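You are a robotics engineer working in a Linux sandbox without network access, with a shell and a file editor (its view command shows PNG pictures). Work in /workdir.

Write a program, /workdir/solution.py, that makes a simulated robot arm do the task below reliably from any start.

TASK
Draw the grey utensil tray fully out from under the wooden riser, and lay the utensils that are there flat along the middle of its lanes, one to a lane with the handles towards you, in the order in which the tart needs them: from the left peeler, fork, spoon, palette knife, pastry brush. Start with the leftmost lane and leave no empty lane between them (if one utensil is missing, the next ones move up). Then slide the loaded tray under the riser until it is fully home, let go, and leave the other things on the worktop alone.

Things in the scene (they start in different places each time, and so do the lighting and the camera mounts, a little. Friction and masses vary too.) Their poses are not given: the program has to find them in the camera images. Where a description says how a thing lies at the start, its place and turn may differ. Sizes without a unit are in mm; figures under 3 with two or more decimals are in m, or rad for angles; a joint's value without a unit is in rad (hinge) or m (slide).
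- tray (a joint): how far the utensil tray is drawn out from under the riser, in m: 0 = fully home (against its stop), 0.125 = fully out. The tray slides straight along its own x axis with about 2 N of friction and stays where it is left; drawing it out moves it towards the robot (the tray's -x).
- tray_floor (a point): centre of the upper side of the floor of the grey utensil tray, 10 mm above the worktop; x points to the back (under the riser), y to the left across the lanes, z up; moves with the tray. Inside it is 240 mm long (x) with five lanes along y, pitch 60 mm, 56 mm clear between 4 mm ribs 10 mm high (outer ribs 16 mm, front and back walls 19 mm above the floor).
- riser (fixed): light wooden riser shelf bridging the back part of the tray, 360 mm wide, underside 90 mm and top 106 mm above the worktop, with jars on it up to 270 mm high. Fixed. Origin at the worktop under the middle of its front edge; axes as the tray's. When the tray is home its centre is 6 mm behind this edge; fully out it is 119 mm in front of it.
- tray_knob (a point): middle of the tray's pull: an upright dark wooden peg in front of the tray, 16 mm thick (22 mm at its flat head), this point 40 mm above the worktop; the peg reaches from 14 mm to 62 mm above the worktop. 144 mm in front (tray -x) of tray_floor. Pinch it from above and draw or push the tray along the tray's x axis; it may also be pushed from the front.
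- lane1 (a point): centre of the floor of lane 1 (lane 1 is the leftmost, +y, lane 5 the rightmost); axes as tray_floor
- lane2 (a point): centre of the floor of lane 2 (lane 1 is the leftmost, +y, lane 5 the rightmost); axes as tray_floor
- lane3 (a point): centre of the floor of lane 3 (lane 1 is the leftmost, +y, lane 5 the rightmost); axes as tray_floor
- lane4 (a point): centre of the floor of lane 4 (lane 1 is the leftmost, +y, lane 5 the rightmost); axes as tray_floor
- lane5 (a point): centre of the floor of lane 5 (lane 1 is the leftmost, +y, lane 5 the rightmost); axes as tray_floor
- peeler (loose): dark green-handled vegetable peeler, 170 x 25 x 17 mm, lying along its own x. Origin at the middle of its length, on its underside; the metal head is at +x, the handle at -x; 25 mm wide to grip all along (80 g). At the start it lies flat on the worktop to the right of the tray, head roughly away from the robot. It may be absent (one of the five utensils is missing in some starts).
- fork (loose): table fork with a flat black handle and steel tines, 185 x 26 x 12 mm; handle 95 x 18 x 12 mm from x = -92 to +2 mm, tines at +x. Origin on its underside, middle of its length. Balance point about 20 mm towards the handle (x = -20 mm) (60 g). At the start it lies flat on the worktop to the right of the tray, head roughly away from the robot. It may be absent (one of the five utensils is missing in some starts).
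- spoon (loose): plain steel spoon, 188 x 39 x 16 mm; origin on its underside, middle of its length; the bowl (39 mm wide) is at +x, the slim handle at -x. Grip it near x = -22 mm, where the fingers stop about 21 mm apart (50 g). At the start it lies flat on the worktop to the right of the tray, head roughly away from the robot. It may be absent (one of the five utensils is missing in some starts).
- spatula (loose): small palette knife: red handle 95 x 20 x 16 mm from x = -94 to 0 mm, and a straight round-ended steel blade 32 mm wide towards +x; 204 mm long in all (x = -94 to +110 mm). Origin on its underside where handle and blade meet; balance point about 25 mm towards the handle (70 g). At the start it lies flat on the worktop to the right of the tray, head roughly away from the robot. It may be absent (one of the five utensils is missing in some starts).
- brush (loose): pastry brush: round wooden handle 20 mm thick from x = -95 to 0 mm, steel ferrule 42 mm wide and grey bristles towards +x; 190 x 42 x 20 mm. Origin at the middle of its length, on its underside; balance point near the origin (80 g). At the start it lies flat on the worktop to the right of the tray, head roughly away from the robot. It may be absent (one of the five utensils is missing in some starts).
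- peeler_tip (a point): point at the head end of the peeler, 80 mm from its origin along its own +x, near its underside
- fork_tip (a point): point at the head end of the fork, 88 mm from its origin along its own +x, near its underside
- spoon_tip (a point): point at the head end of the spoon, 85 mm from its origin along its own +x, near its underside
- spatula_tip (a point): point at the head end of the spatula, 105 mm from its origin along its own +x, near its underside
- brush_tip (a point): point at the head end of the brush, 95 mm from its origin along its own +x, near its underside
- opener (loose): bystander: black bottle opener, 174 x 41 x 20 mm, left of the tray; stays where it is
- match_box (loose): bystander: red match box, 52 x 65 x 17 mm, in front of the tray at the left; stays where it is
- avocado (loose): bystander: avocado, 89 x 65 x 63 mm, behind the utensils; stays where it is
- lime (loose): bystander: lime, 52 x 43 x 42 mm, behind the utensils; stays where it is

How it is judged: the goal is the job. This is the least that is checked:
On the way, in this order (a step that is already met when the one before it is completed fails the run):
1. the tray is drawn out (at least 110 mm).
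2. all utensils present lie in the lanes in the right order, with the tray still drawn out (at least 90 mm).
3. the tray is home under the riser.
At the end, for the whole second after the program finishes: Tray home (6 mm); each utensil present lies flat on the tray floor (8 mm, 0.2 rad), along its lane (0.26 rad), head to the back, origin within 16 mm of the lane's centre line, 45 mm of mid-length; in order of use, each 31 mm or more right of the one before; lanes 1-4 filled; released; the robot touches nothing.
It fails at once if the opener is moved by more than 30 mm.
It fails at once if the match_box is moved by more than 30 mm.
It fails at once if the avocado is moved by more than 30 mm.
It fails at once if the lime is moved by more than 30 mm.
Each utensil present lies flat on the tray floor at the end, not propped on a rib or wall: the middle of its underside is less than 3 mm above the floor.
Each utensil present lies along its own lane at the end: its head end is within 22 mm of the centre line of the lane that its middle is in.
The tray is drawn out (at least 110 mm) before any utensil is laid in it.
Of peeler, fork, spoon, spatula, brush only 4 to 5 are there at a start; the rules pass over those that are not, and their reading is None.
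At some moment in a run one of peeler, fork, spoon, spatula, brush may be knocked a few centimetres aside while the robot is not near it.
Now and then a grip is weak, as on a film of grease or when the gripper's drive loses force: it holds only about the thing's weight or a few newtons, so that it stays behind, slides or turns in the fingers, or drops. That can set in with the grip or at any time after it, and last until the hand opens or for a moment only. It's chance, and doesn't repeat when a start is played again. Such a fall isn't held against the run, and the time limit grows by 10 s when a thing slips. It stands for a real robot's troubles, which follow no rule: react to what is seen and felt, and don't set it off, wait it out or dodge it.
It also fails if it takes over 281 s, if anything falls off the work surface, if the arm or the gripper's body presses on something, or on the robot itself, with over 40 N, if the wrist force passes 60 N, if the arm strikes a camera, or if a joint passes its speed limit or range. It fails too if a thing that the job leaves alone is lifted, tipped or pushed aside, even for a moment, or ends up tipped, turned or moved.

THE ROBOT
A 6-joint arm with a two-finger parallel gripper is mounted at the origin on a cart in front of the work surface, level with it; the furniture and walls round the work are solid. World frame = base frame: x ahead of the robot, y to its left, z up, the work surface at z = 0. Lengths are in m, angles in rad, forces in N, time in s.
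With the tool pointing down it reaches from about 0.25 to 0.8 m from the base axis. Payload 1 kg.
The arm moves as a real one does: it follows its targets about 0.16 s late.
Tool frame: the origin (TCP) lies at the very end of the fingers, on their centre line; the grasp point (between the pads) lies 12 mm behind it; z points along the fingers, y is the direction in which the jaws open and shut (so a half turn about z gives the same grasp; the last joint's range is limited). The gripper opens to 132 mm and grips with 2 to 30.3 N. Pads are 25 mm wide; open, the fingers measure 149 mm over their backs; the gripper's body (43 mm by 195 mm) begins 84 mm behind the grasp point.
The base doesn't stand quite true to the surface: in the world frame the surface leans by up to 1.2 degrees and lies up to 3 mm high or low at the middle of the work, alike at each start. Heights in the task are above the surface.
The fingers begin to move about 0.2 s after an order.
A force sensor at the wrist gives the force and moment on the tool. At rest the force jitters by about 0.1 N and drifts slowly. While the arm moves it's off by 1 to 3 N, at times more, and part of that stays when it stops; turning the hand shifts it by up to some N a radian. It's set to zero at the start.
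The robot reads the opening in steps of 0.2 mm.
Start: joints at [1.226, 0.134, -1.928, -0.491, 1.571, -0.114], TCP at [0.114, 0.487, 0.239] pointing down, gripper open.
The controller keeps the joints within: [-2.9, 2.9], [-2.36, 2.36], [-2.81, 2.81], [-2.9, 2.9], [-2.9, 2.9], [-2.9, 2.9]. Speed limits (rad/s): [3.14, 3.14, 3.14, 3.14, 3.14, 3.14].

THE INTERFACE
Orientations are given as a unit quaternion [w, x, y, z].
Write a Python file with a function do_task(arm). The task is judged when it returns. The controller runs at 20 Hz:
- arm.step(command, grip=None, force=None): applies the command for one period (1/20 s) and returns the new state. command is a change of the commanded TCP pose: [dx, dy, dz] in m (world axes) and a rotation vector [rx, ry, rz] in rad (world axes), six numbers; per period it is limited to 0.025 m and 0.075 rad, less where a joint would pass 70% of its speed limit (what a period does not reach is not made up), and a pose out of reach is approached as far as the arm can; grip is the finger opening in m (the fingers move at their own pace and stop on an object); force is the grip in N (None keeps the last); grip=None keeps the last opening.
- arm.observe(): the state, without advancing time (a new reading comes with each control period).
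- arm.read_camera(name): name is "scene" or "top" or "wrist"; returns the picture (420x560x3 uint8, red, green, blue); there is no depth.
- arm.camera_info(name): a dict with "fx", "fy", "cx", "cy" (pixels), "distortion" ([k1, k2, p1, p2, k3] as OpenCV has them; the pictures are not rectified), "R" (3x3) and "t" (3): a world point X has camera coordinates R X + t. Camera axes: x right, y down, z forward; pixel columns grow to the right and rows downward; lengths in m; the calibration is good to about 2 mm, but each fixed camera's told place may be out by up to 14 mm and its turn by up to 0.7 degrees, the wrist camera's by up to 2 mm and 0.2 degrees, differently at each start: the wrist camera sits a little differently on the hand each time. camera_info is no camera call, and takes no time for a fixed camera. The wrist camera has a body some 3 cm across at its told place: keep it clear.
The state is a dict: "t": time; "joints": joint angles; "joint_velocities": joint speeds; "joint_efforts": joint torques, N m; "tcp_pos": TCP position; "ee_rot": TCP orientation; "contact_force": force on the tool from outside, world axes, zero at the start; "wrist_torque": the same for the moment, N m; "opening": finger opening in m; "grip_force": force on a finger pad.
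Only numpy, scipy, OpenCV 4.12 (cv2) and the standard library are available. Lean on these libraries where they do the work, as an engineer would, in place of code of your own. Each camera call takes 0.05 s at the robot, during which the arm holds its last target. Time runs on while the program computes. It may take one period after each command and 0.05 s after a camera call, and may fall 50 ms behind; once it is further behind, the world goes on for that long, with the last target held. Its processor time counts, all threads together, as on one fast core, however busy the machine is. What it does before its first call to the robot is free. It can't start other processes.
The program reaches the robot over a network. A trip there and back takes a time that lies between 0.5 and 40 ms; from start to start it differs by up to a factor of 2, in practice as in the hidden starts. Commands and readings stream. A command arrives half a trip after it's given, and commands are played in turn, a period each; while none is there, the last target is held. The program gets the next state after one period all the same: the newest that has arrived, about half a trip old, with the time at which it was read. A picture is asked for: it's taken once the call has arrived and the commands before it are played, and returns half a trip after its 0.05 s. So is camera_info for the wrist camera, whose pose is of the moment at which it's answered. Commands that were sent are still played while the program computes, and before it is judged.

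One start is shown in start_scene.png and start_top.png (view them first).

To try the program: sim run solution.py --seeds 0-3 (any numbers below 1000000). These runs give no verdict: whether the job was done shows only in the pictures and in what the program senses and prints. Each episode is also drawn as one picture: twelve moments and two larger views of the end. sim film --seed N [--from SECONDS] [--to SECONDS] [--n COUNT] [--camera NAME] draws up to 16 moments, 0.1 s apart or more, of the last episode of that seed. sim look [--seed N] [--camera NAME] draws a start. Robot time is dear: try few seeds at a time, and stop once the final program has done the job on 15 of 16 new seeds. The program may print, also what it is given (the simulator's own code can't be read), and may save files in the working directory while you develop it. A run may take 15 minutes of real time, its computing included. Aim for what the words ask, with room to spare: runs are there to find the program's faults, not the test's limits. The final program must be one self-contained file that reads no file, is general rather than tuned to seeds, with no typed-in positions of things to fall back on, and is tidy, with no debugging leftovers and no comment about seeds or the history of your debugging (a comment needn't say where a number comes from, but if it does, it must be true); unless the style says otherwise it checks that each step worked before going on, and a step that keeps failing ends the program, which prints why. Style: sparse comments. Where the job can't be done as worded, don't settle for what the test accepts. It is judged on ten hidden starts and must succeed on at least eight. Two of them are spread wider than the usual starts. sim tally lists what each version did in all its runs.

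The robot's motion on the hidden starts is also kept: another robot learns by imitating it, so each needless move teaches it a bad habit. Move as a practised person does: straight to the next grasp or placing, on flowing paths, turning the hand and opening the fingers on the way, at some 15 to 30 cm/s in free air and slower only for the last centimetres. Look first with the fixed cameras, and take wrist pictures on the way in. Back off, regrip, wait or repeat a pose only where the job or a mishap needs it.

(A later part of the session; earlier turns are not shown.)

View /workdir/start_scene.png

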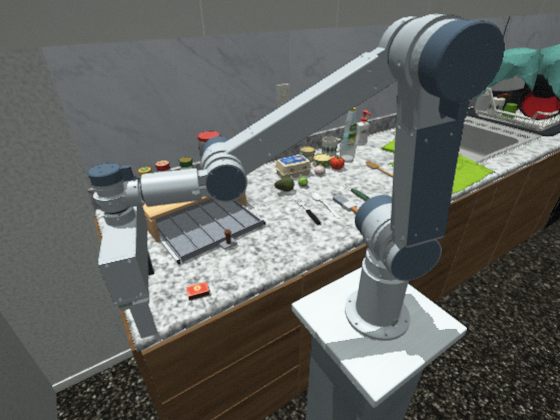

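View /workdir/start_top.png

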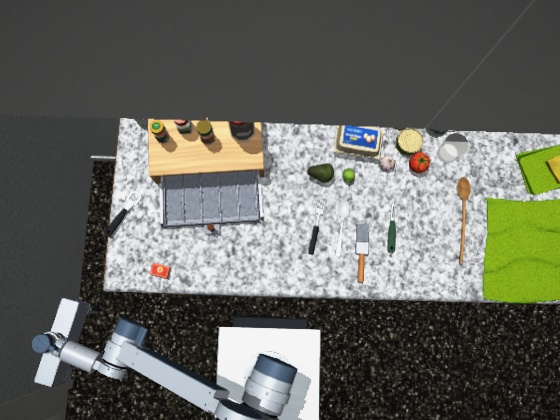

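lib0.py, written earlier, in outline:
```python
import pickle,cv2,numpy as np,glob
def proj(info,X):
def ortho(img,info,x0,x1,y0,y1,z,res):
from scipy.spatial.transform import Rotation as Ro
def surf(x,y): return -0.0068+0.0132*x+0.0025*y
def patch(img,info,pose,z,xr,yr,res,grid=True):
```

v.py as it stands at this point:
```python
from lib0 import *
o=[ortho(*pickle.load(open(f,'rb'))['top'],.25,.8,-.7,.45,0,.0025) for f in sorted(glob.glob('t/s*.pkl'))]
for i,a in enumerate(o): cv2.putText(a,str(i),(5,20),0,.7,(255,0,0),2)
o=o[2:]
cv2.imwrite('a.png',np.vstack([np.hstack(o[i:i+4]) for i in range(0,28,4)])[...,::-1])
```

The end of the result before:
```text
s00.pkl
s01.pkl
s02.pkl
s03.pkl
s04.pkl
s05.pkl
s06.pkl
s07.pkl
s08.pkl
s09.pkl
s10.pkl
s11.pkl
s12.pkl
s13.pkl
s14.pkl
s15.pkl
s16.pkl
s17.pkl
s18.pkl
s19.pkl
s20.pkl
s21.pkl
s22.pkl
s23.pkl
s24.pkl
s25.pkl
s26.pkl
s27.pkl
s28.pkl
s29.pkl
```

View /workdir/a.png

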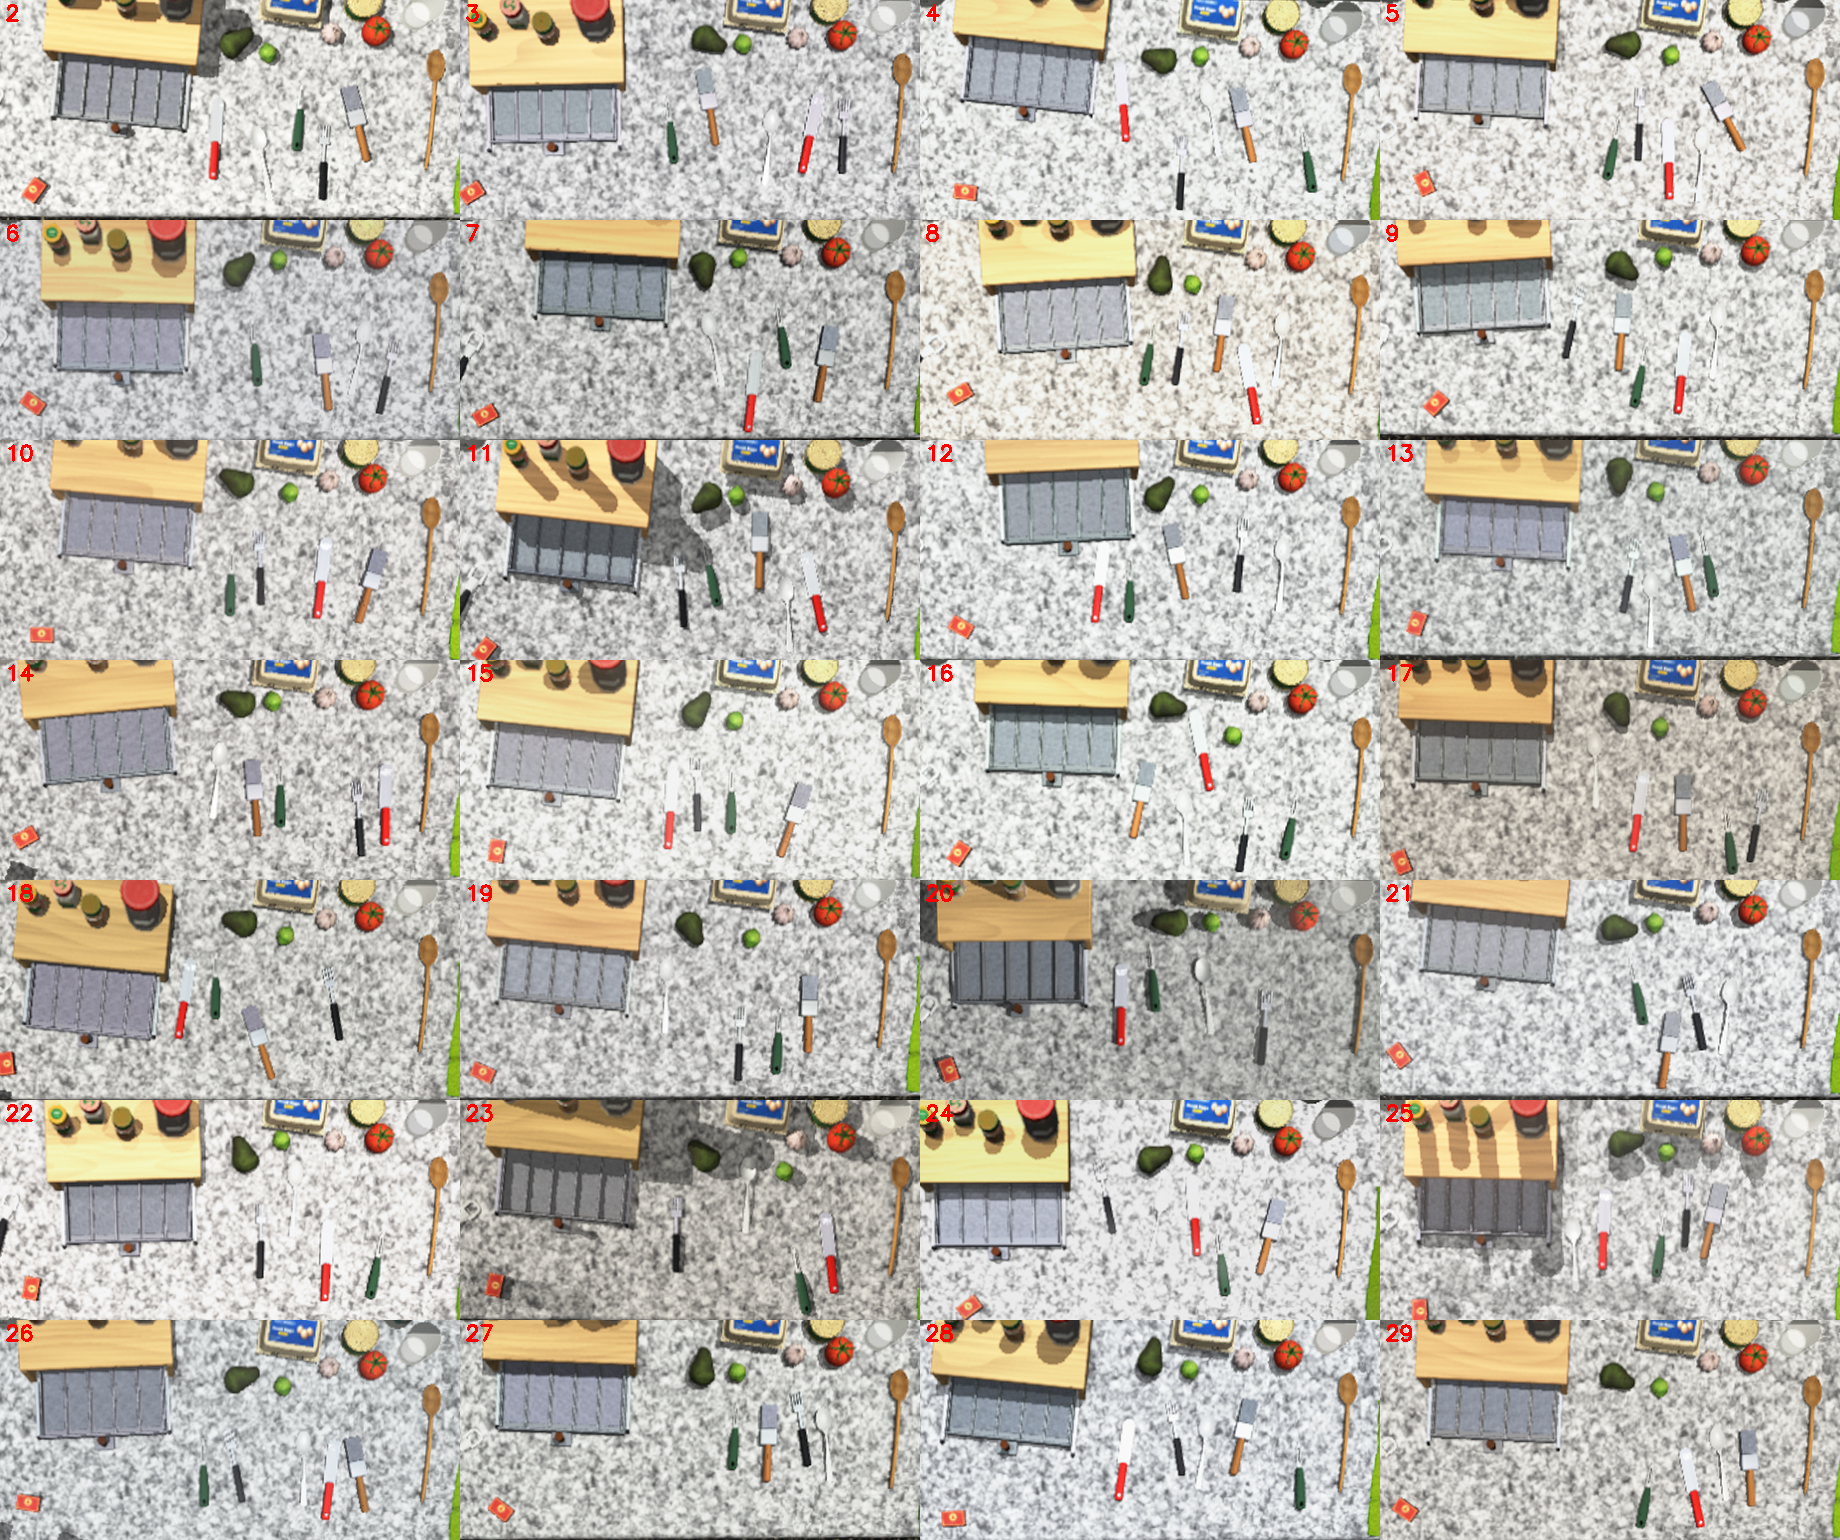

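```bash
cd /workdir; cat > per.py <<'E'
"""Load the utensil tray: draw it out, lay the utensils in their lanes, slide it home.

Everything is worked out in the worktop's frame (the base frame with the worktop's lean
taken out). A flat pose is (x, y, yaw) and a hand pose is (x, y, z, yaw).
"""
from dataclasses import dataclass
from functools import lru_cache
from typing import Callable

import cv2
import numpy as np
from scipy.spatial.transform import Rotation

cv2.setNumThreads(1)

# The worktop in the base frame, measured by touch.
TOP_ORIGIN = np.array([0.0, 0.0, -0.0068])
TOP_LEAN = Rotation.from_rotvec([0.0025, -0.0132, 0.0])


def wrap(angle):
    return (angle + np.pi) % (2 * np.pi) - np.pi


def turn(yaw):
    c, s = np.cos(yaw), np.sin(yaw)
    return np.array([[c, -s], [s, c]])


def shifted(pose, x=0.0, y=0.0, yaw=0.0):
    """The flat pose that lies at (x, y, yaw) in the frame of `pose`."""
    return np.array([*(pose[:2] + turn(pose[2]) @ [x, y]), pose[2] + yaw])


def relative(pose, frame):
    return np.array([*((pose[:2] - frame[:2]) @ turn(frame[2])), wrap(pose[2] - frame[2])])


def to_world(pose, points):
    return points @ turn(pose[2]).T + pose[:2]


def to_local(pose, points):
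    return (points - pose[:2]) @ turn(pose[2])


# ---------------------------------------------------------------- what things look like

def ramp(value, low, high):
    return np.clip((value - low) / (high - low), 0, 1)


def coloured(hue, spread, saturation):
    def likeness(hsv, cell):
        off = np.abs((hsv[..., 0] - hue + 180) % 360 - 180)
        return ramp(off, spread + 6, spread) * ramp(hsv[..., 1], 0.5 * saturation, saturation)
    return likeness


def ground_level(value, cell):
    size = int(0.03 / cell) * 2 + 1
    return cv2.medianBlur(value.astype(np.uint8), size).astype(np.float32) + 1


def black(hsv, cell):
    value = hsv[..., 2]
    dark = ramp(value / ground_level(value, cell), 0.8, 0.5)
    return dark * ramp(hsv[..., 1] * value / (value + 20), 0.3, 0.17)


def steel(hsv, cell):
    """Brighter than the ground about it, with none of the granite's dark flecks."""
    value = hsv[..., 2]
    lift = value / ground_level(value, cell) - 1
    size = int(0.03 / cell) * 2 + 1
    spread = cv2.blur(np.clip(lift, 0, 0.3), (size, size)) + 0.004
    return np.clip(0.3 * lift / spread, -1, 1) * ramp(hsv[..., 1], 0.3, 0.2)


def outline(profile):
    """A polygon in m from (x, half width) pairs in mm."""
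    side = np.array(profile, float) / 1000
    return np.vstack([side, side[::-1] * [1, -1]])


@dataclass(frozen=True, eq=False)
class Shape:
    outline: np.ndarray
    painted: np.ndarray     # the part that has the telling colour
    colour: Callable
    height: float           # of the outline above what the thing lies on
    rim: float = 1.0        # how much the same colour just outside counts against a match


def shape(handle, head, colour, height):
    return Shape(outline(handle + head), outline(handle), colour, height)


@dataclass(frozen=True, eq=False)
class Utensil:
    name: str
    shape: Shape
    grip_x: float
    width: float


SPOON = outline([(-94, 4), (-90, 7.5), (-70, 7.5), (-40, 5.5), (-10, 3.2), (15, 2.5), (28, 3),
                 (33, 6), (38, 13), (47, 18), (58, 19.5), (72, 17.5), (85, 11.5), (93, 3)])
UTENSILS = (
    Utensil("peeler", shape([(-85, 6), (-81, 10.5), (-70, 12.5), (-15, 12.5), (5, 10.5), (23, 7.5)],
                            [(23, 6), (79, 5.5), (86, 2)], coloured(138, 25, 0.2), 0.009),
            -0.015, 0.025),
    Utensil("fork", shape([(-92, 9), (2, 9)], [(2, 3.5), (45, 3.5), (45, 13), (93, 13)],
                          black, 0.008), -0.020, 0.018),
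    Utensil("spoon", Shape(SPOON, SPOON, steel, 0.009, 0.3), -0.022, 0.021),
    Utensil("spatula", shape([(-94, 10), (2, 10)], [(2, 16), (95, 16), (105, 12), (110, 4)],
                             coloured(0, 9, 0.45), 0.008), -0.025, 0.020),
    Utensil("brush", shape([(-95, 7), (-90, 10), (0, 10)], [(0, 21), (37, 21), (37, 19.5), (96, 19.5)],
                           coloured(27, 9, 0.35), 0.011), -0.019, 0.020),
)
DISC = 0.011 * np.array([[np.cos(a), np.sin(a)] for a in np.linspace(0, 2 * np.pi, 24, False)])
KNOB = Shape(DISC, DISC, coloured(18, 14, 0.3), 0.062)
RISER = Shape(np.array([[0.05, 0.18], [0, 0.18], [0, -0.18], [0.05, -0.18]]),
              outline([(0, 180), (50, 180)]), coloured(42, 17, 0.25), 0.106)
WALL_TOP = outline([(20, 150), (24, 150)])
FRONT_WALL = Shape(WALL_TOP, WALL_TOP, lambda hsv, cell: 0 * hsv[..., 2], 0.028)


# ---------------------------------------------------------------- finding them

def edge_field(image, soft):
    """Edge direction as (cos, sin) of the doubled angle, fading out for faint edges."""
    gx = cv2.Scharr(image, cv2.CV_32F, 1, 0, scale=1 / 32)
    gy = cv2.Scharr(image, cv2.CV_32F, 0, 1, scale=1 / 32)
    norm = gx * gx + gy * gy + soft * soft
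    return (gx * gx - gy * gy) / norm, 2 * gx * gy / norm


@lru_cache(maxsize=None)
def template(thing, cell, yaw):
    """Weights for the colour and edge maps, and where their first cell lies from the origin."""
    fine = 4
    points = thing.outline @ turn(yaw).T
    low = np.floor((points.min(0) - 0.009) / cell)
    size = (np.ceil((points.max(0) + 0.009) / cell) - low + 1).astype(int)

    def fill(polygon):
        canvas = np.zeros(size[::-1] * fine, np.uint8)
        at = (polygon @ turn(yaw).T / cell - low + 0.5) * fine - 0.5
        cv2.fillPoly(canvas, [np.round(at * 16).astype(np.int32)], 1, shift=4)
        return canvas

    def shrink(canvas):
        return cv2.resize(canvas.astype(np.float32), tuple(size), interpolation=cv2.INTER_AREA)

    body, paint = fill(thing.outline), fill(thing.painted)
    near = cv2.distanceTransform(1 - paint, cv2.DIST_L2, 3) * cell / fine < 0.008
    inside, around = shrink(paint), shrink((near | (body > 0)) & (paint == 0))
    colour = inside / inside.sum() - thing.rim * around / around.sum()
    smooth = cv2.GaussianBlur(shrink(body), (0, 0), 0.4)
    gx, gy = cv2.Scharr(smooth, -1, 1, 0), cv2.Scharr(smooth, -1, 0, 1)
    total = (gx * gx + gy * gy).sum()
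    return cv2.merge([colour, (gx * gx - gy * gy) / total, 2 * gx * gy / total]), low * cell


def peak_offset(before, at, after):
    bend = before - 2 * at + after
    return float(np.clip(0.5 * (before - after) / bend, -0.5, 0.5)) if bend < 0 else 0.0


class View:
    """A picture together with the camera's pose in the worktop's frame."""

    def __init__(self, image, lens, rotation, position):
        self.image, self.lens, self.rotation, self.position = image, lens, rotation, position
        self.usable = np.full(image.shape[:2], 255, np.uint8)

    def project(self, x, y, z):
        r, lens = self.rotation.tolist(), self.lens
        x, y, z = (v - float(p) for v, p in zip((x, y, z), self.position))
        u, v, depth = (r[0][i] * x + r[1][i] * y + r[2][i] * z for i in range(3))
        u, v = u / depth, v / depth
        bulge = 1 + float(lens["distortion"][0]) * np.minimum(u * u + v * v, 2)
        return lens["fx"] * u * bulge + lens["cx"], lens["fy"] * v * bulge + lens["cy"]

    def hide(self, points):
        """Leave the convex hull of some 3D points out of all matching."""
        pixels = np.column_stack(self.project(*points.T)).astype(np.int32)
        cv2.fillConvexPoly(self.usable, cv2.convexHull(pixels), 0)

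    def maps(self, thing, frame, low, size, z, cell):
        """Colour and edge maps of the level plane at height z, on a grid laid out in `frame`."""
        a = (low[0] + cell * np.arange(size[0])).astype(np.float32)[None]
        b = (low[1] + cell * np.arange(size[1])).astype(np.float32)[:, None]
        x, y, c, s = map(float, (frame[0], frame[1], np.cos(frame[2]), np.sin(frame[2])))
        u, v = self.project(x + c * a - s * b, y + s * a + c * b, float(z))
        u, v = u.astype(np.float32), v.astype(np.float32)
        patch = cv2.remap(self.image, u, v, cv2.INTER_LINEAR, borderMode=cv2.BORDER_REPLICATE)
        seen = cv2.erode(cv2.remap(self.usable, u, v, cv2.INTER_NEAREST), np.ones((3, 3)))
        patch = patch.astype(np.float32)
        hsv = cv2.cvtColor(patch, cv2.COLOR_RGB2HSV)
        shade = np.log(cv2.cvtColor(patch, cv2.COLOR_RGB2GRAY) + 15)
        layers = [thing.colour(hsv, cell).astype(np.float32), *edge_field(shade, 0.04)]
        return cv2.merge(layers) * (seen > 0)[..., None]

    def find(self, thing, guess, reach, cell, step, floor=0.0):
        """Best (pose, score) of a shape within `reach` (x, y, yaw) of the pose `guess`."""
        count = int(round(reach[2] / step))
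        yaws = [round(i * step, 4) for i in range(-count, count + 1)]
        templates = [template(thing, cell, yaw) for yaw in yaws]
        span = np.ceil(np.array(reach[:2]) / cell).astype(int)
        starts = np.array([np.round(low / cell) for _, low in templates]).astype(int)
        ends = starts + [weights.shape[1::-1] for weights, _ in templates]
        first = starts.min(0)
        maps = self.maps(thing, guess, (first - span) * cell, ends.max(0) - first + 2 * span,
                         floor + thing.height, cell)
        scores = np.array([
            cv2.matchTemplate(maps[a[1]:b[1], a[0]:b[0]], weights, cv2.TM_CCORR)
            for (weights, _), a, b in zip(templates, starts - first, ends - first + 2 * span)])
        best = np.unravel_index(scores.argmax(), scores.shape)
        ...
        return self.refine(scores, best, guess, span, count, cell, step)

    def refine(self, scores, best, guess, span, count, cell, step):
        at = np.array(best, float)
        if all(0 < i < n - 1 or n == 1 for i, n in zip(best, scores.shape)):
            live = [k for k in range(3) if scores.shape[k] > 1]
            block = scores[tuple(slice(max(i - 1, 0), i + 2) for i in best)].squeeze()
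            slopes = np.gradient(block)
            mid = (1,) * len(live)
            slope = np.array([g[mid] for g in slopes])
            bend = np.array([[h[mid] for h in np.gradient(g)] for g in slopes])
            bend[np.diag_indices(len(live))] *= 2
            if np.linalg.eigvalsh(bend).max() < 0:
                at[live] -= np.clip(np.linalg.solve(bend, slope), -1, 1)
        pose = shifted(guess, (at[2] - span[0]) * cell, (at[1] - span[1]) * cell, (at[0] - count) * step)
        return pose, float(scores[best])


def camera_pose(info):
    """Rotation and position of a camera in the worktop's frame."""
    lean = TOP_LEAN.as_matrix()
    return lean.T @ info["R"].T, lean.T @ (-info["R"].T @ info["t"] - TOP_ORIGIN)
E
cat > ev.py <<'E'
from per import *
import pickle,glob,time
from lib0 import ortho
out=[]
for i,f in enumerate(sorted(glob.glob('t/s*.pkl'))):
    img,info=pickle.load(open(f,'rb'))['top']
    v=View(img,info,*camera_pose(info))
    t=time.time()
    r,sr=v.find(RISER,np.array([.62,.18,0]),(.15,.2,.3),.004,.03)
    r,sr=v.find(RISER,r,(.008,.008,.03),.002,.01)
    k,sk=v.find(KNOB,shifted(r,-.16),(.05,.015,0),.0015,1)
    t1=time.time()
    line=f'{i:2d} riser {sr:.2f} {np.round(r,3)} knob {sk:.2f} {np.round((relative(k,r)[:2]+[.138,0])*1e3,1)} |'
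    o=ortho(img,info,.25,.8,-.7,.45,0,.0025)
    for u in sorted(UTENSILS,key=lambda u:u.name=='spoon'):
        p,s=v.find(u.shape,np.array([.48,-.22,0]),(.17,.35,.7),.003,.05)
        p,s2=v.find(u.shape,p,(.006,.006,.05),.002,.025)
        line+=f' {u.name[:3]} {s:.2f}/{s2:.2f}'
        P=to_world(p,u.shape.outline)
        if s>.8 and u.name!='spoon': v.hide(np.c_[P,np.full(len(P),.01)])
        cv2.polylines(o,[np.c_[(.45-P[:,1])/.0025,(.8-P[:,0])/.0025].astype(np.int32)],True,(0,0,255) if u.name!='spoon' else (255,0,255))
    print(line,'%.2f %.2f'%(t1-t,time.time()-t1))
    cv2.putText(o,str(i),(5,20),0,.7,(255,0,0),2);out.append(o)
o=out[2:]
cv2.imwrite('a.png',np.vstack([np.hstack(o[i:i+4]) for i in range(0,28,4)])[...,::-1])
E
python3 ev.py
```

View /workdir/a.png

```text
 0 riser 0.90 [ 0.642  0.169 -0.132] knob 1.29 [-21.9   0.1] | pee 1.46/1.50 for 1.42/1.51 spa 1.38/1.43 bru 1.43/1.42 spo 0.79/0.88 0.08 0.81
 1 riser 0.85 [0.624 0.243 0.107] knob 1.23 [-10.6   1.1] | pee 1.46/1.50 for 0.72/0.69 spa 1.34/1.39 bru 1.37/1.33 spo 0.80/0.87 0.07 0.74
 2 riser 0.88 [ 0.626  0.141 -0.109] knob 1.21 [-16.   -0.8] | pee 1.49/1.53 for 1.48/1.51 spa 1.40/1.42 bru 1.43/1.49 spo 0.84/0.89 0.07 0.76
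 3 riser 0.92 [0.564 0.216 0.017] knob 1.32 [-2.4 -3. ] | pee 1.40/1.43 for 1.42/1.50 spa 1.37/1.42 bru 1.27/1.33 spo 1.07/1.08 0.07 0.76
 4 riser 0.88 [ 0.663  0.165 -0.106] knob 1.18 [-14.2   4. ] | pee 1.49/1.54 for 1.46/1.52 spa 1.32/1.32 bru 1.41/1.41 spo 0.74/0.84 0.07 0.79
 5 riser 0.86 [ 0.629  0.187 -0.07 ] knob 1.29 [-2.5 -1.5] | pee 1.44/1.45 for 1.45/1.51 spa 1.41/1.41 bru 1.39/1.36 spo 0.87/0.91 0.08 0.84
 6 riser 0.87 [ 0.569  0.143 -0.018] knob 1.22 [-31.1   1.7] | pee 1.31/1.35 for 1.46/1.53 spa 0.44/0.47 bru 1.34/1.39 spo 0.77/0.82 0.07 0.83
 7 riser 0.89 [ 0.68   0.089 -0.056] knob 1.34 [-10.4   1.6] | pee 1.46/1.53 for 0.56/0.62 spa 1.44/1.45 bru 1.49/1.50 spo 0.91/1.00 0.07 0.84
 8 riser 0.83 [0.618 0.095 0.072] knob 1.37 [-26.9  -0.3] | pee 1.37/1.42 for 1.44/1.46 spa 1.36/1.41 bru 1.40/1.42 spo 0.77/0.94 0.08 0.80
 9 riser 0.84 [0.663 0.198 0.052] knob 1.08 [-19.6  -0.6] | pee 1.40/1.42 for 1.34/1.37 spa 1.42/1.42 bru 1.33/1.40 spo 0.76/0.85 0.08 0.82
10 riser 0.84 [ 0.63   0.126 -0.087] knob 1.39 [-13.9  -0.8] | pee 1.36/1.39 for 1.36/1.44 spa 1.43/1.46 bru 1.36/1.35 spo 0.60/0.59 0.07 0.80
11 riser 0.83 [ 0.574  0.16  -0.118] knob 1.15 [-2.9 -1.2] | pee 1.45/1.48 for 1.45/1.51 spa 1.33/1.36 bru 1.53/1.53 spo 0.94/1.05 0.07 0.80
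12 riser 0.91 [ 0.739  0.09  -0.007] knob 0.94 [-73.  -13.5] | pee 1.40/1.46 for 1.41/1.49 spa 1.34/1.37 bru 1.38/1.42 spo 1.05/1.21 0.07 0.80
13 riser 0.89 [ 0.625  0.136 -0.07 ] knob 1.29 [-2.8 -2.9] | pee 1.42/1.46 for 1.43/1.51 spa 0.46/0.46 bru 1.37/1.36 spo 1.00/1.11 0.07 0.84
14 riser 0.77 [0.638 0.188 0.091] knob 1.37 [-17.9  -0.7] | pee 1.40/1.50 for 1.48/1.51 spa 1.39/1.42 bru 1.47/1.47 spo 1.07/1.16 0.07 0.77
15 riser 0.83 [ 0.603  0.199 -0.104] knob 1.24 [-19.5   1.3] | pee 1.33/1.34 for 1.39/1.43 spa 1.25/1.30 bru 1.39/1.38 spo 0.53/0.60 0.07 0.81
16 riser 0.86 [ 0.653  0.113 -0.03 ] knob 1.18 [-15.6   1.9] | pee 1.41/1.52 for 1.44/1.52 spa 1.40/1.43 bru 1.36/1.35 spo 0.86/1.00 0.08 0.84
17 riser 0.75 [ 0.617  0.2   -0.044] knob 1.14 [-4.3 -1.6] | pee 1.32/1.37 for 1.45/1.53 spa 1.35/1.33 bru 1.44/1.44 spo 0.97/1.03 0.08 0.76
18 riser 0.87 [ 0.558  0.212 -0.101] knob 1.31 [-27.   -1.2] | pee 1.35/1.41 for 1.37/1.40 spa 1.27/1.30 bru 1.34/1.33 spo 0.65/0.69 0.08 0.81
19 riser 0.87 [ 0.612  0.18  -0.106] knob 1.31 [-7.4 -0. ] | pee 1.50/1.53 for 1.51/1.55 spa 0.47/0.47 bru 1.44/1.46 spo 0.98/1.04 0.07 0.78
20 riser 0.85 [0.621 0.199 0.008] knob 1.23 [-13.7   0.1] | pee 1.42/1.47 for 1.45/1.53 spa 1.47/1.51 bru 0.44/0.40 spo 1.11/1.09 0.07 0.72
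21 riser 0.83 [ 0.693  0.166 -0.109] knob 1.10 [-23.3  -2.2] | pee 1.40/1.43 for 1.44/1.42 spa 0.49/0.46 bru 1.40/1.39 spo 1.01/1.11 0.07 0.77
22 riser 0.88 [0.574 0.13  0.03 ] knob 1.41 [-13.5  -1.4] | pee 1.45/1.49 for 1.44/1.50 spa 1.41/1.46 bru 0.42/0.38 spo 0.67/0.70 0.08 0.81
23 riser 0.82 [ 0.637  0.183 -0.096] knob 1.21 [-14.4  -0. ] | pee 1.49/1.52 for 1.39/1.50 spa 1.37/1.42 bru 0.39/0.37 spo 1.34/1.46 0.08 0.77
24 riser 0.90 [0.569 0.25  0.003] knob 1.23 [-17.4  -0.3] | pee 1.31/1.38 for 1.32/1.40 spa 1.29/1.34 bru 1.43/1.41 spo 0.61/0.66 0.07 0.78
25 riser 0.70 [ 0.578  0.187 -0.019] knob 1.13 [3.2 2. ] | pee 1.26/1.29 for 1.44/1.55 spa 1.25/1.27 bru 1.32/1.35 spo 1.09/1.15 0.07 0.75
26 riser 0.90 [0.648 0.194 0.033] knob 1.36 [-23.2  -3.3] | pee 1.40/1.42 for 1.33/1.37 spa 1.37/1.42 bru 1.41/1.41 spo 1.01/1.12 0.07 0.78
27 riser 0.88 [ 0.663  0.188 -0.031] knob 1.28 [-29.6   1. ] | pee 1.44/1.49 for 1.47/1.49 spa 0.51/0.51 bru 1.39/1.44 spo 1.10/1.17 0.07 0.83
28 riser 0.91 [ 0.615  0.215 -0.097] knob 1.18 [-3.6 -0.9] | pee 1.49/1.52 for 1.45/1.51 spa 1.45/1.43 bru 1.44/1.44 spo 1.04/1.04 0.08 0.82
29 riser 0.86 [ 0.619  0.159 -0.044] knob 1.45 [-1.9  0.2] | pee 1.36/1.42 for 0.55/0.54 spa 1.38/1.40 bru 1.41/1.49 spo 0.93/1.06 0.07 0.80
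```

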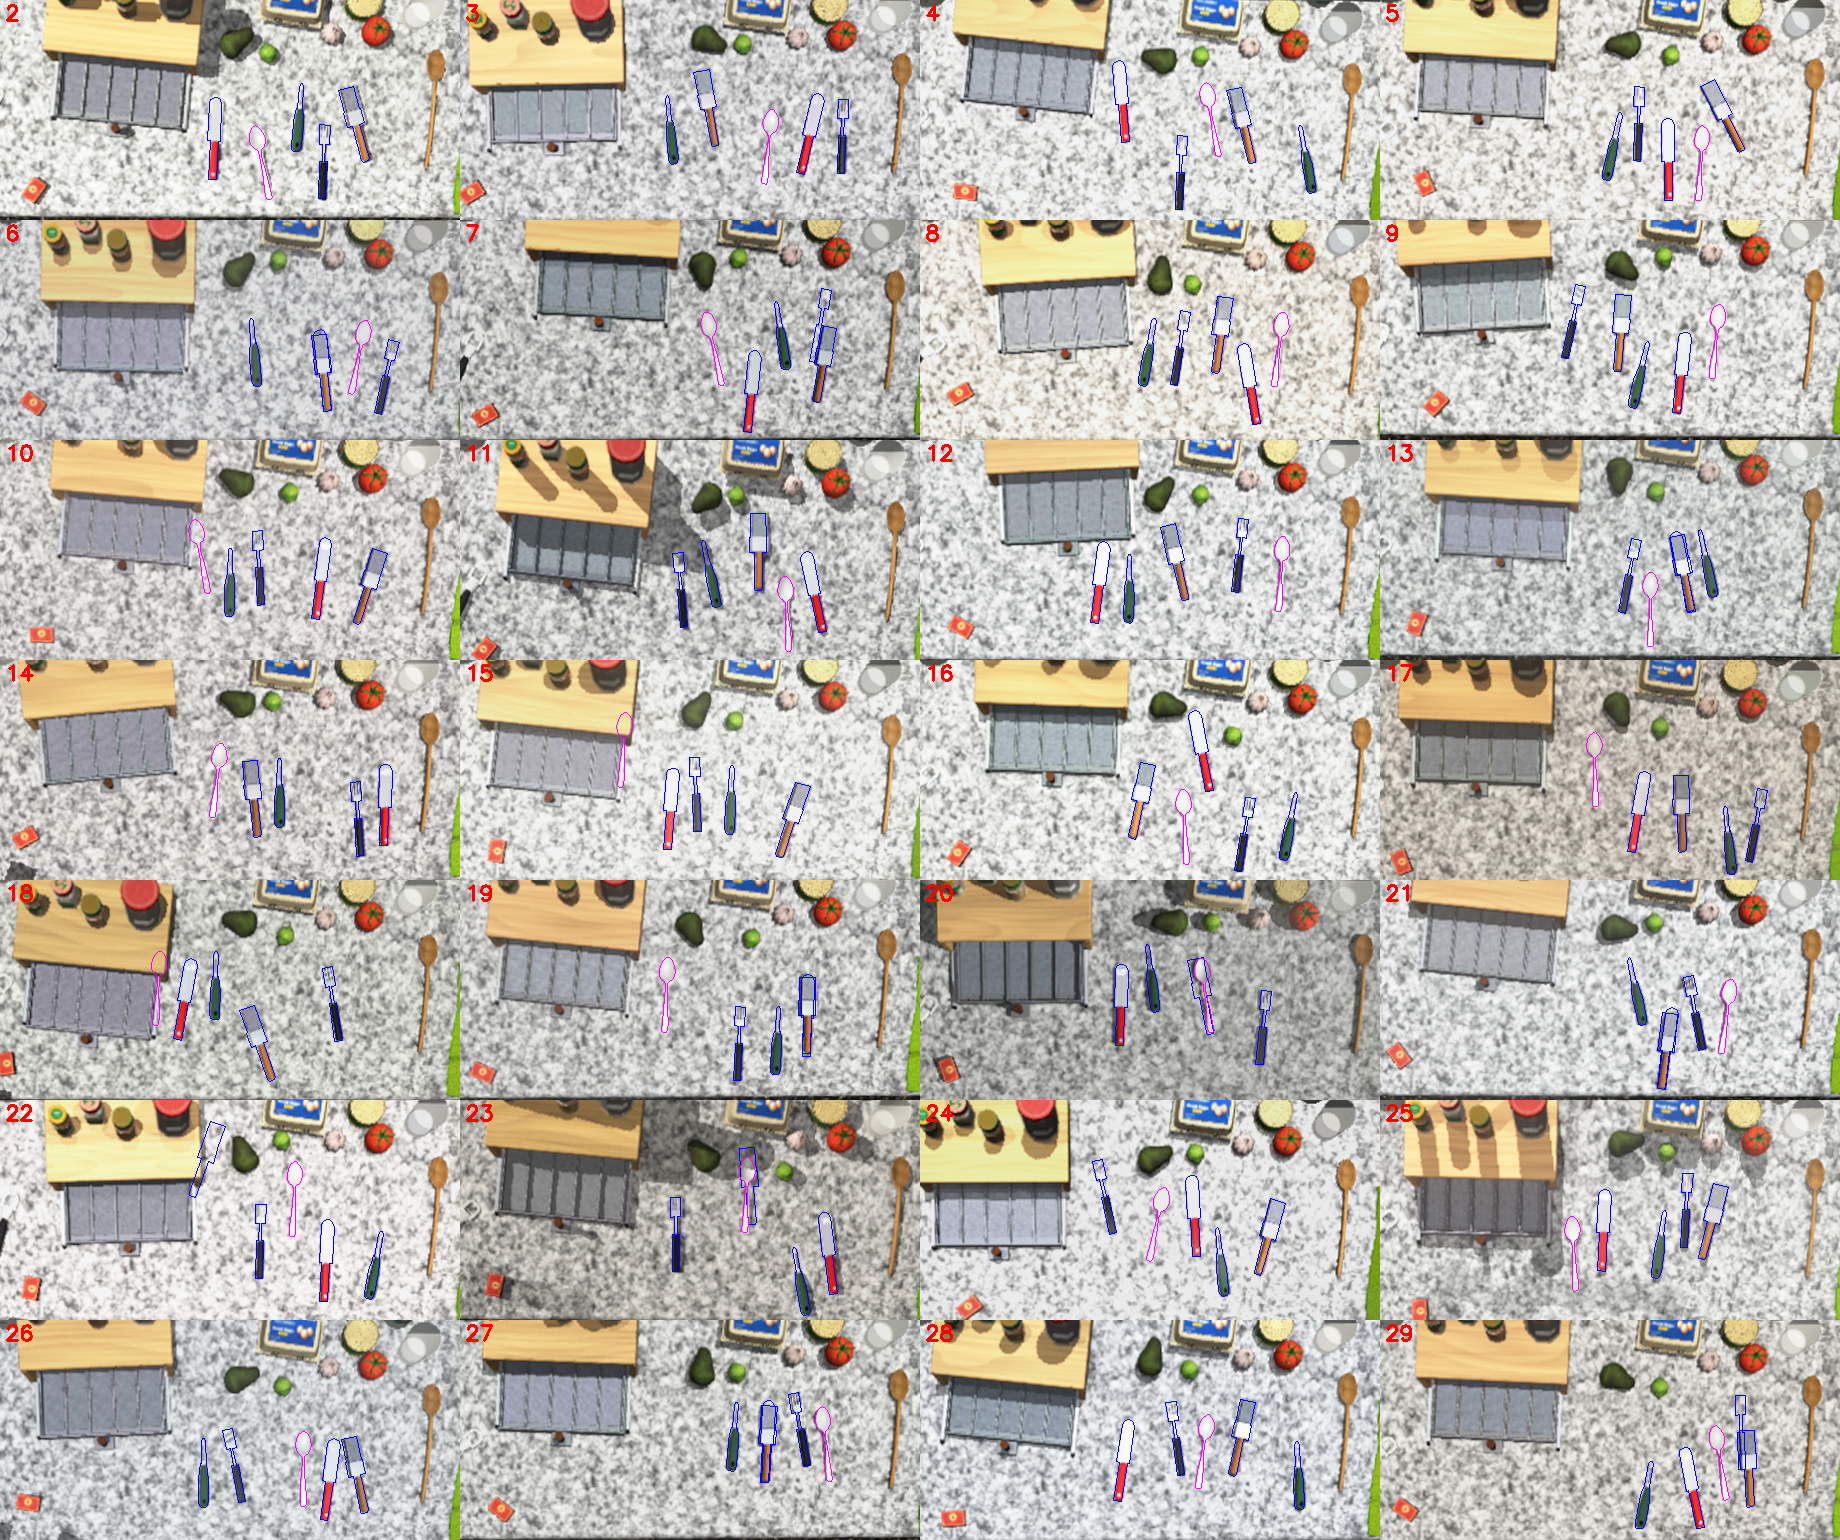

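```bash
cd /workdir; cat > v.py <<'E'
from lib0 import *
o=[]
for i in (24,22,15,4):
    d=pickle.load(open(f't/s{i:02d}.pkl','rb'))
    a=ortho(*d['top'],.3,.7,-.45,.05,0.008,.00125);b=ortho(*d['scene'],.3,.7,-.45,.05,0.008,.00125)
    print(np.percentile(a.max(2),[5,25,50,75,90,99]))
    f=lambda a:np.clip((a.astype(float)-150)*2.5,0,255).astype(np.uint8)
    o.append(np.vstack([a,f(a),b]))
cv2.imwrite('a.png',np.hstack(o)[...,::-1])
E
python3 v.py
```

View /workdir/a.png

```text
[108. 197. 222. 233. 236. 238.]
[121. 200. 228. 240. 245. 248.]
[125. 204. 226. 238. 242. 244.]
[118. 199. 225. 237. 243. 246.]
```

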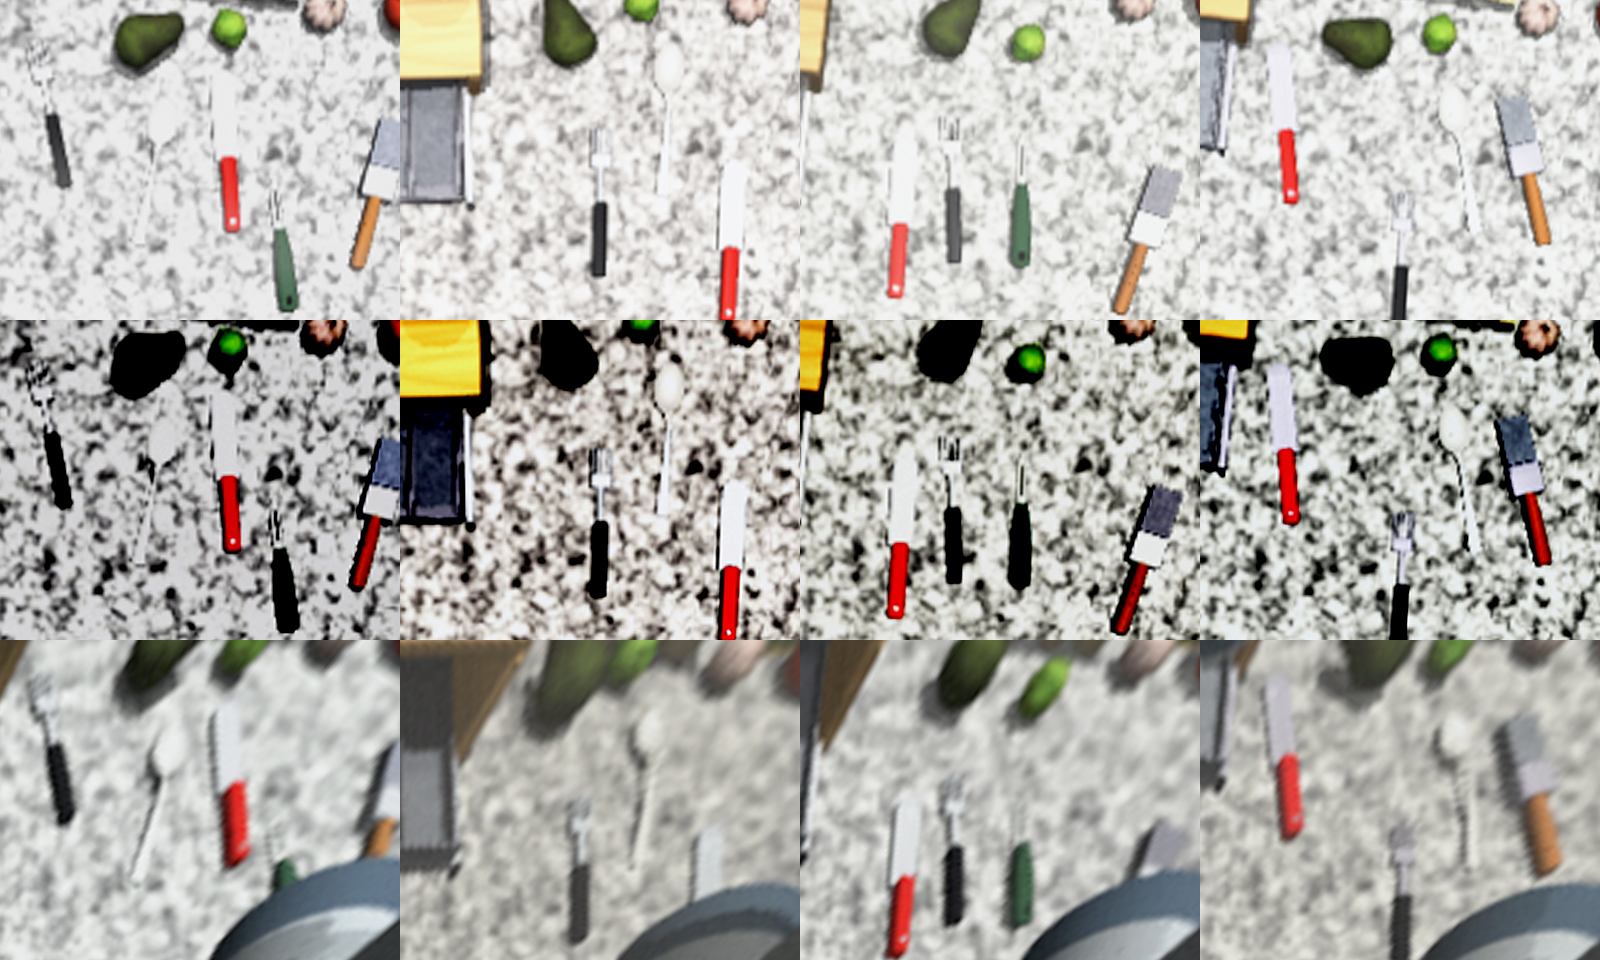

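```bash
cd /workdir; python3 - <<'E'
s=open('per.py').read()
s=s.replace('''    rim: float = 1.0        # how much the same colour just outside counts against a match
''','''    rim: float = 1.0        # how much the same colour just outside counts against a match
    depth: float = np.inf   # beyond this x the thing is not compared
''')
s=s.replace('''RISER = Shape(np.array([[0.05, 0.18], [0, 0.18], [0, -0.18], [0.05, -0.18]]),
              outline([(0, 180), (50, 180)]), coloured(42, 17, 0.25), 0.106)''','''BOARD = outline([(0, 180), (60, 180)])
RISER = Shape(BOARD, BOARD, coloured(42, 17, 0.25), 0.106, depth=0.04)''')
s=s.replace('''    inside, around = shrink(paint), shrink((near | (body > 0)) & (paint == 0))
''','''    cells = (np.indices(size).T + low) * cell
    used = ((cells @ turn(yaw))[..., 0] < thing.depth).astype(np.float32)
    inside, around = used * shrink(paint), used * shrink((near | (body > 0)) & (paint == 0))
''').replace("gx, gy = cv2.Scharr(smooth, -1, 1, 0), cv2.Scharr(smooth, -1, 0, 1)","gx, gy = used * cv2.Scharr(smooth, -1, 1, 0), used * cv2.Scharr(smooth, -1, 0, 1)")
s=s.replace("edge_field(shade, 0.04)","edge_field(shade, SOFT[0])")+"\nSOFT=[0.04]\n"
open('per.py','w').write(s)
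E
cat > ev2.py <<'E'
import per
from per import *
import pickle,glob,time
D=[]
for i,f in enumerate(sorted(glob.glob('t/s*.pkl'))):
    img,info=pickle.load(open(f,'rb'))['top']
    v=View(img,info,*camera_pose(info))
    r,sr=v.find(RISER,np.array([.62,.18,0]),(.15,.2,.3),.004,.03)
    r,sr=v.find(RISER,r,(.008,.008,.03),.002,.01)
    k,sk=v.find(KNOB,shifted(r,-.16),(.05,.015,0),.0015,1)
    if i==12: print(r,sr,sk,relative(k,r))
    B=to_world(r,np.array([[-.16,.17],[-.16,-.17],[.2,.17],[.2,-.17]]));v.hide(np.c_[B,np.full(4,.02)])
    for u in UTENSILS:
        if u.name=='spoon':continue
        p,s=v.find(u.shape,np.array([.48,-.22,0]),(.17,.35,.7),.004,.07)
        p,s=v.find(u.shape,p,(.006,.006,.05),.002,.025)
        P=to_world(p,u.shape.outline)
        if s>.9: v.hide(np.c_[P,np.full(len(P),.01)])
    p,s=v.find(UTENSILS[2].shape,np.array([.48,-.22,0]),(.17,.35,.7),.003,.05)
    D.append((v,None if i in(10,15,18) else p))
def mk(kk,lo,sm,rim):
    def steel(hsv,cell):
        value = hsv[..., 2]
        lift = value / (ground_level(value, cell)-1) - 1
        size = int(0.03 / cell) * 2 + 1
        spread = cv2.blur(np.clip(lift, 0, 0.3), (size, size)) + 0.002
        f=np.clip(kk * lift / spread, lo, 1)
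        if sm:
            L=np.log(value+15);g=np.hypot(cv2.Scharr(L,-1,1,0),cv2.Scharr(L,-1,0,1))
            g=g/(cv2.blur(np.minimum(g,4),(size,size))+1e-3)
            f=(1-sm)*f+sm*np.clip(1-g/.6,-.3,1)*1.3
        return f* ramp(hsv[..., 1], 0.3, 0.2)
    return Shape(SPOON,SPOON,steel,.009,rim)
for par in [(.3,-1,0,.3,.04),(.5,-1,0,.3,.04),(.5,-2,0,.3,.04),(.5,-1,0,.3,.02),(.5,-1,0,0,.02),(.5,-1,.3,.3,.02),(.5,-1,.5,.3,.02),(.5,-2,.5,0,.02),(.5,-2,.5,.3,.01)]:
    sh=mk(*par[:4]);per.SOFT[0]=par[4];T=[];F=[]
    for v,p in D:
        keep=v.usable.copy()
        if p is not None:
            T.append(v.find(sh,p,(.006,.006,.05),.002,.025)[1]);P=to_world(p,SPOON*[1.1,1.3]);v.hide(np.c_[P,np.full(len(P),.01)])
        q,s=v.find(sh,np.array([.48,-.2,0]),(.15,.32,.6),.003,.05);F.append(v.find(sh,q,(.006,.006,.05),.002,.025)[1]);v.usable=keep
    print(par,np.round(np.sort(T)[:5],2),np.round(np.sort(F)[-5:],2),np.argsort(F)[-3:],np.round([np.mean(F),np.std(F)],2))
E
python3 ev2.py
```

```text
[0.68865721 0.08632604 0.04323508] 1.4798181056976318 1.334822177886963 [-0.16875023 -0.00132273  0.        ]
(0.3, -1, 0, 0.3, 0.04) [0.7  0.74 0.84 0.88 0.88] [0.64 0.64 0.68 0.69 0.72] [11  3 23] [0.59 0.05]
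(0.5, -1, 0, 0.3, 0.04) [0.81 0.88 1.   1.   1.02] [0.75 0.76 0.78 0.8  0.83] [11 23  3] [0.7  0.05]
(0.5, -2, 0, 0.3, 0.04) [0.88 0.96 1.04 1.08 1.08] [0.78 0.79 0.79 0.85 0.86] [ 6 23  3] [0.73 0.06]
(0.5, -1, 0, 0.3, 0.02) [0.88 0.99 1.08 1.09 1.11] [0.8  0.81 0.84 0.86 0.9 ] [11 23  3] [0.74 0.06]
(0.5, -1, 0, 0, 0.02) [0.77 0.93 0.98 0.98 1.  ] [0.77 0.77 0.78 0.82 0.9 ] [23 11  3] [0.71 0.06]
(0.5, -1, 0.3, 0.3, 0.02) [0.85 0.95 0.98 1.   1.01] [0.71 0.72 0.72 0.72 0.74] [23  3 15] [0.64 0.05]
(0.5, -1, 0.5, 0.3, 0.02) [0.83 0.89 0.93 0.93 0.94] [0.63 0.64 0.65 0.68 0.72] [12 24 15] [0.58 0.06]
(0.5, -2, 0.5, 0, 0.02) [0.73 0.83 0.84 0.86 0.86] [0.59 0.59 0.6  0.6  0.7 ] [24 12 15] [0.53 0.05]
(0.5, -2, 0.5, 0.3, 0.01) [0.9  0.96 0.99 1.   1.01] [0.67 0.68 0.7  0.71 0.77] [12 24 15] [0.62 0.06]
```

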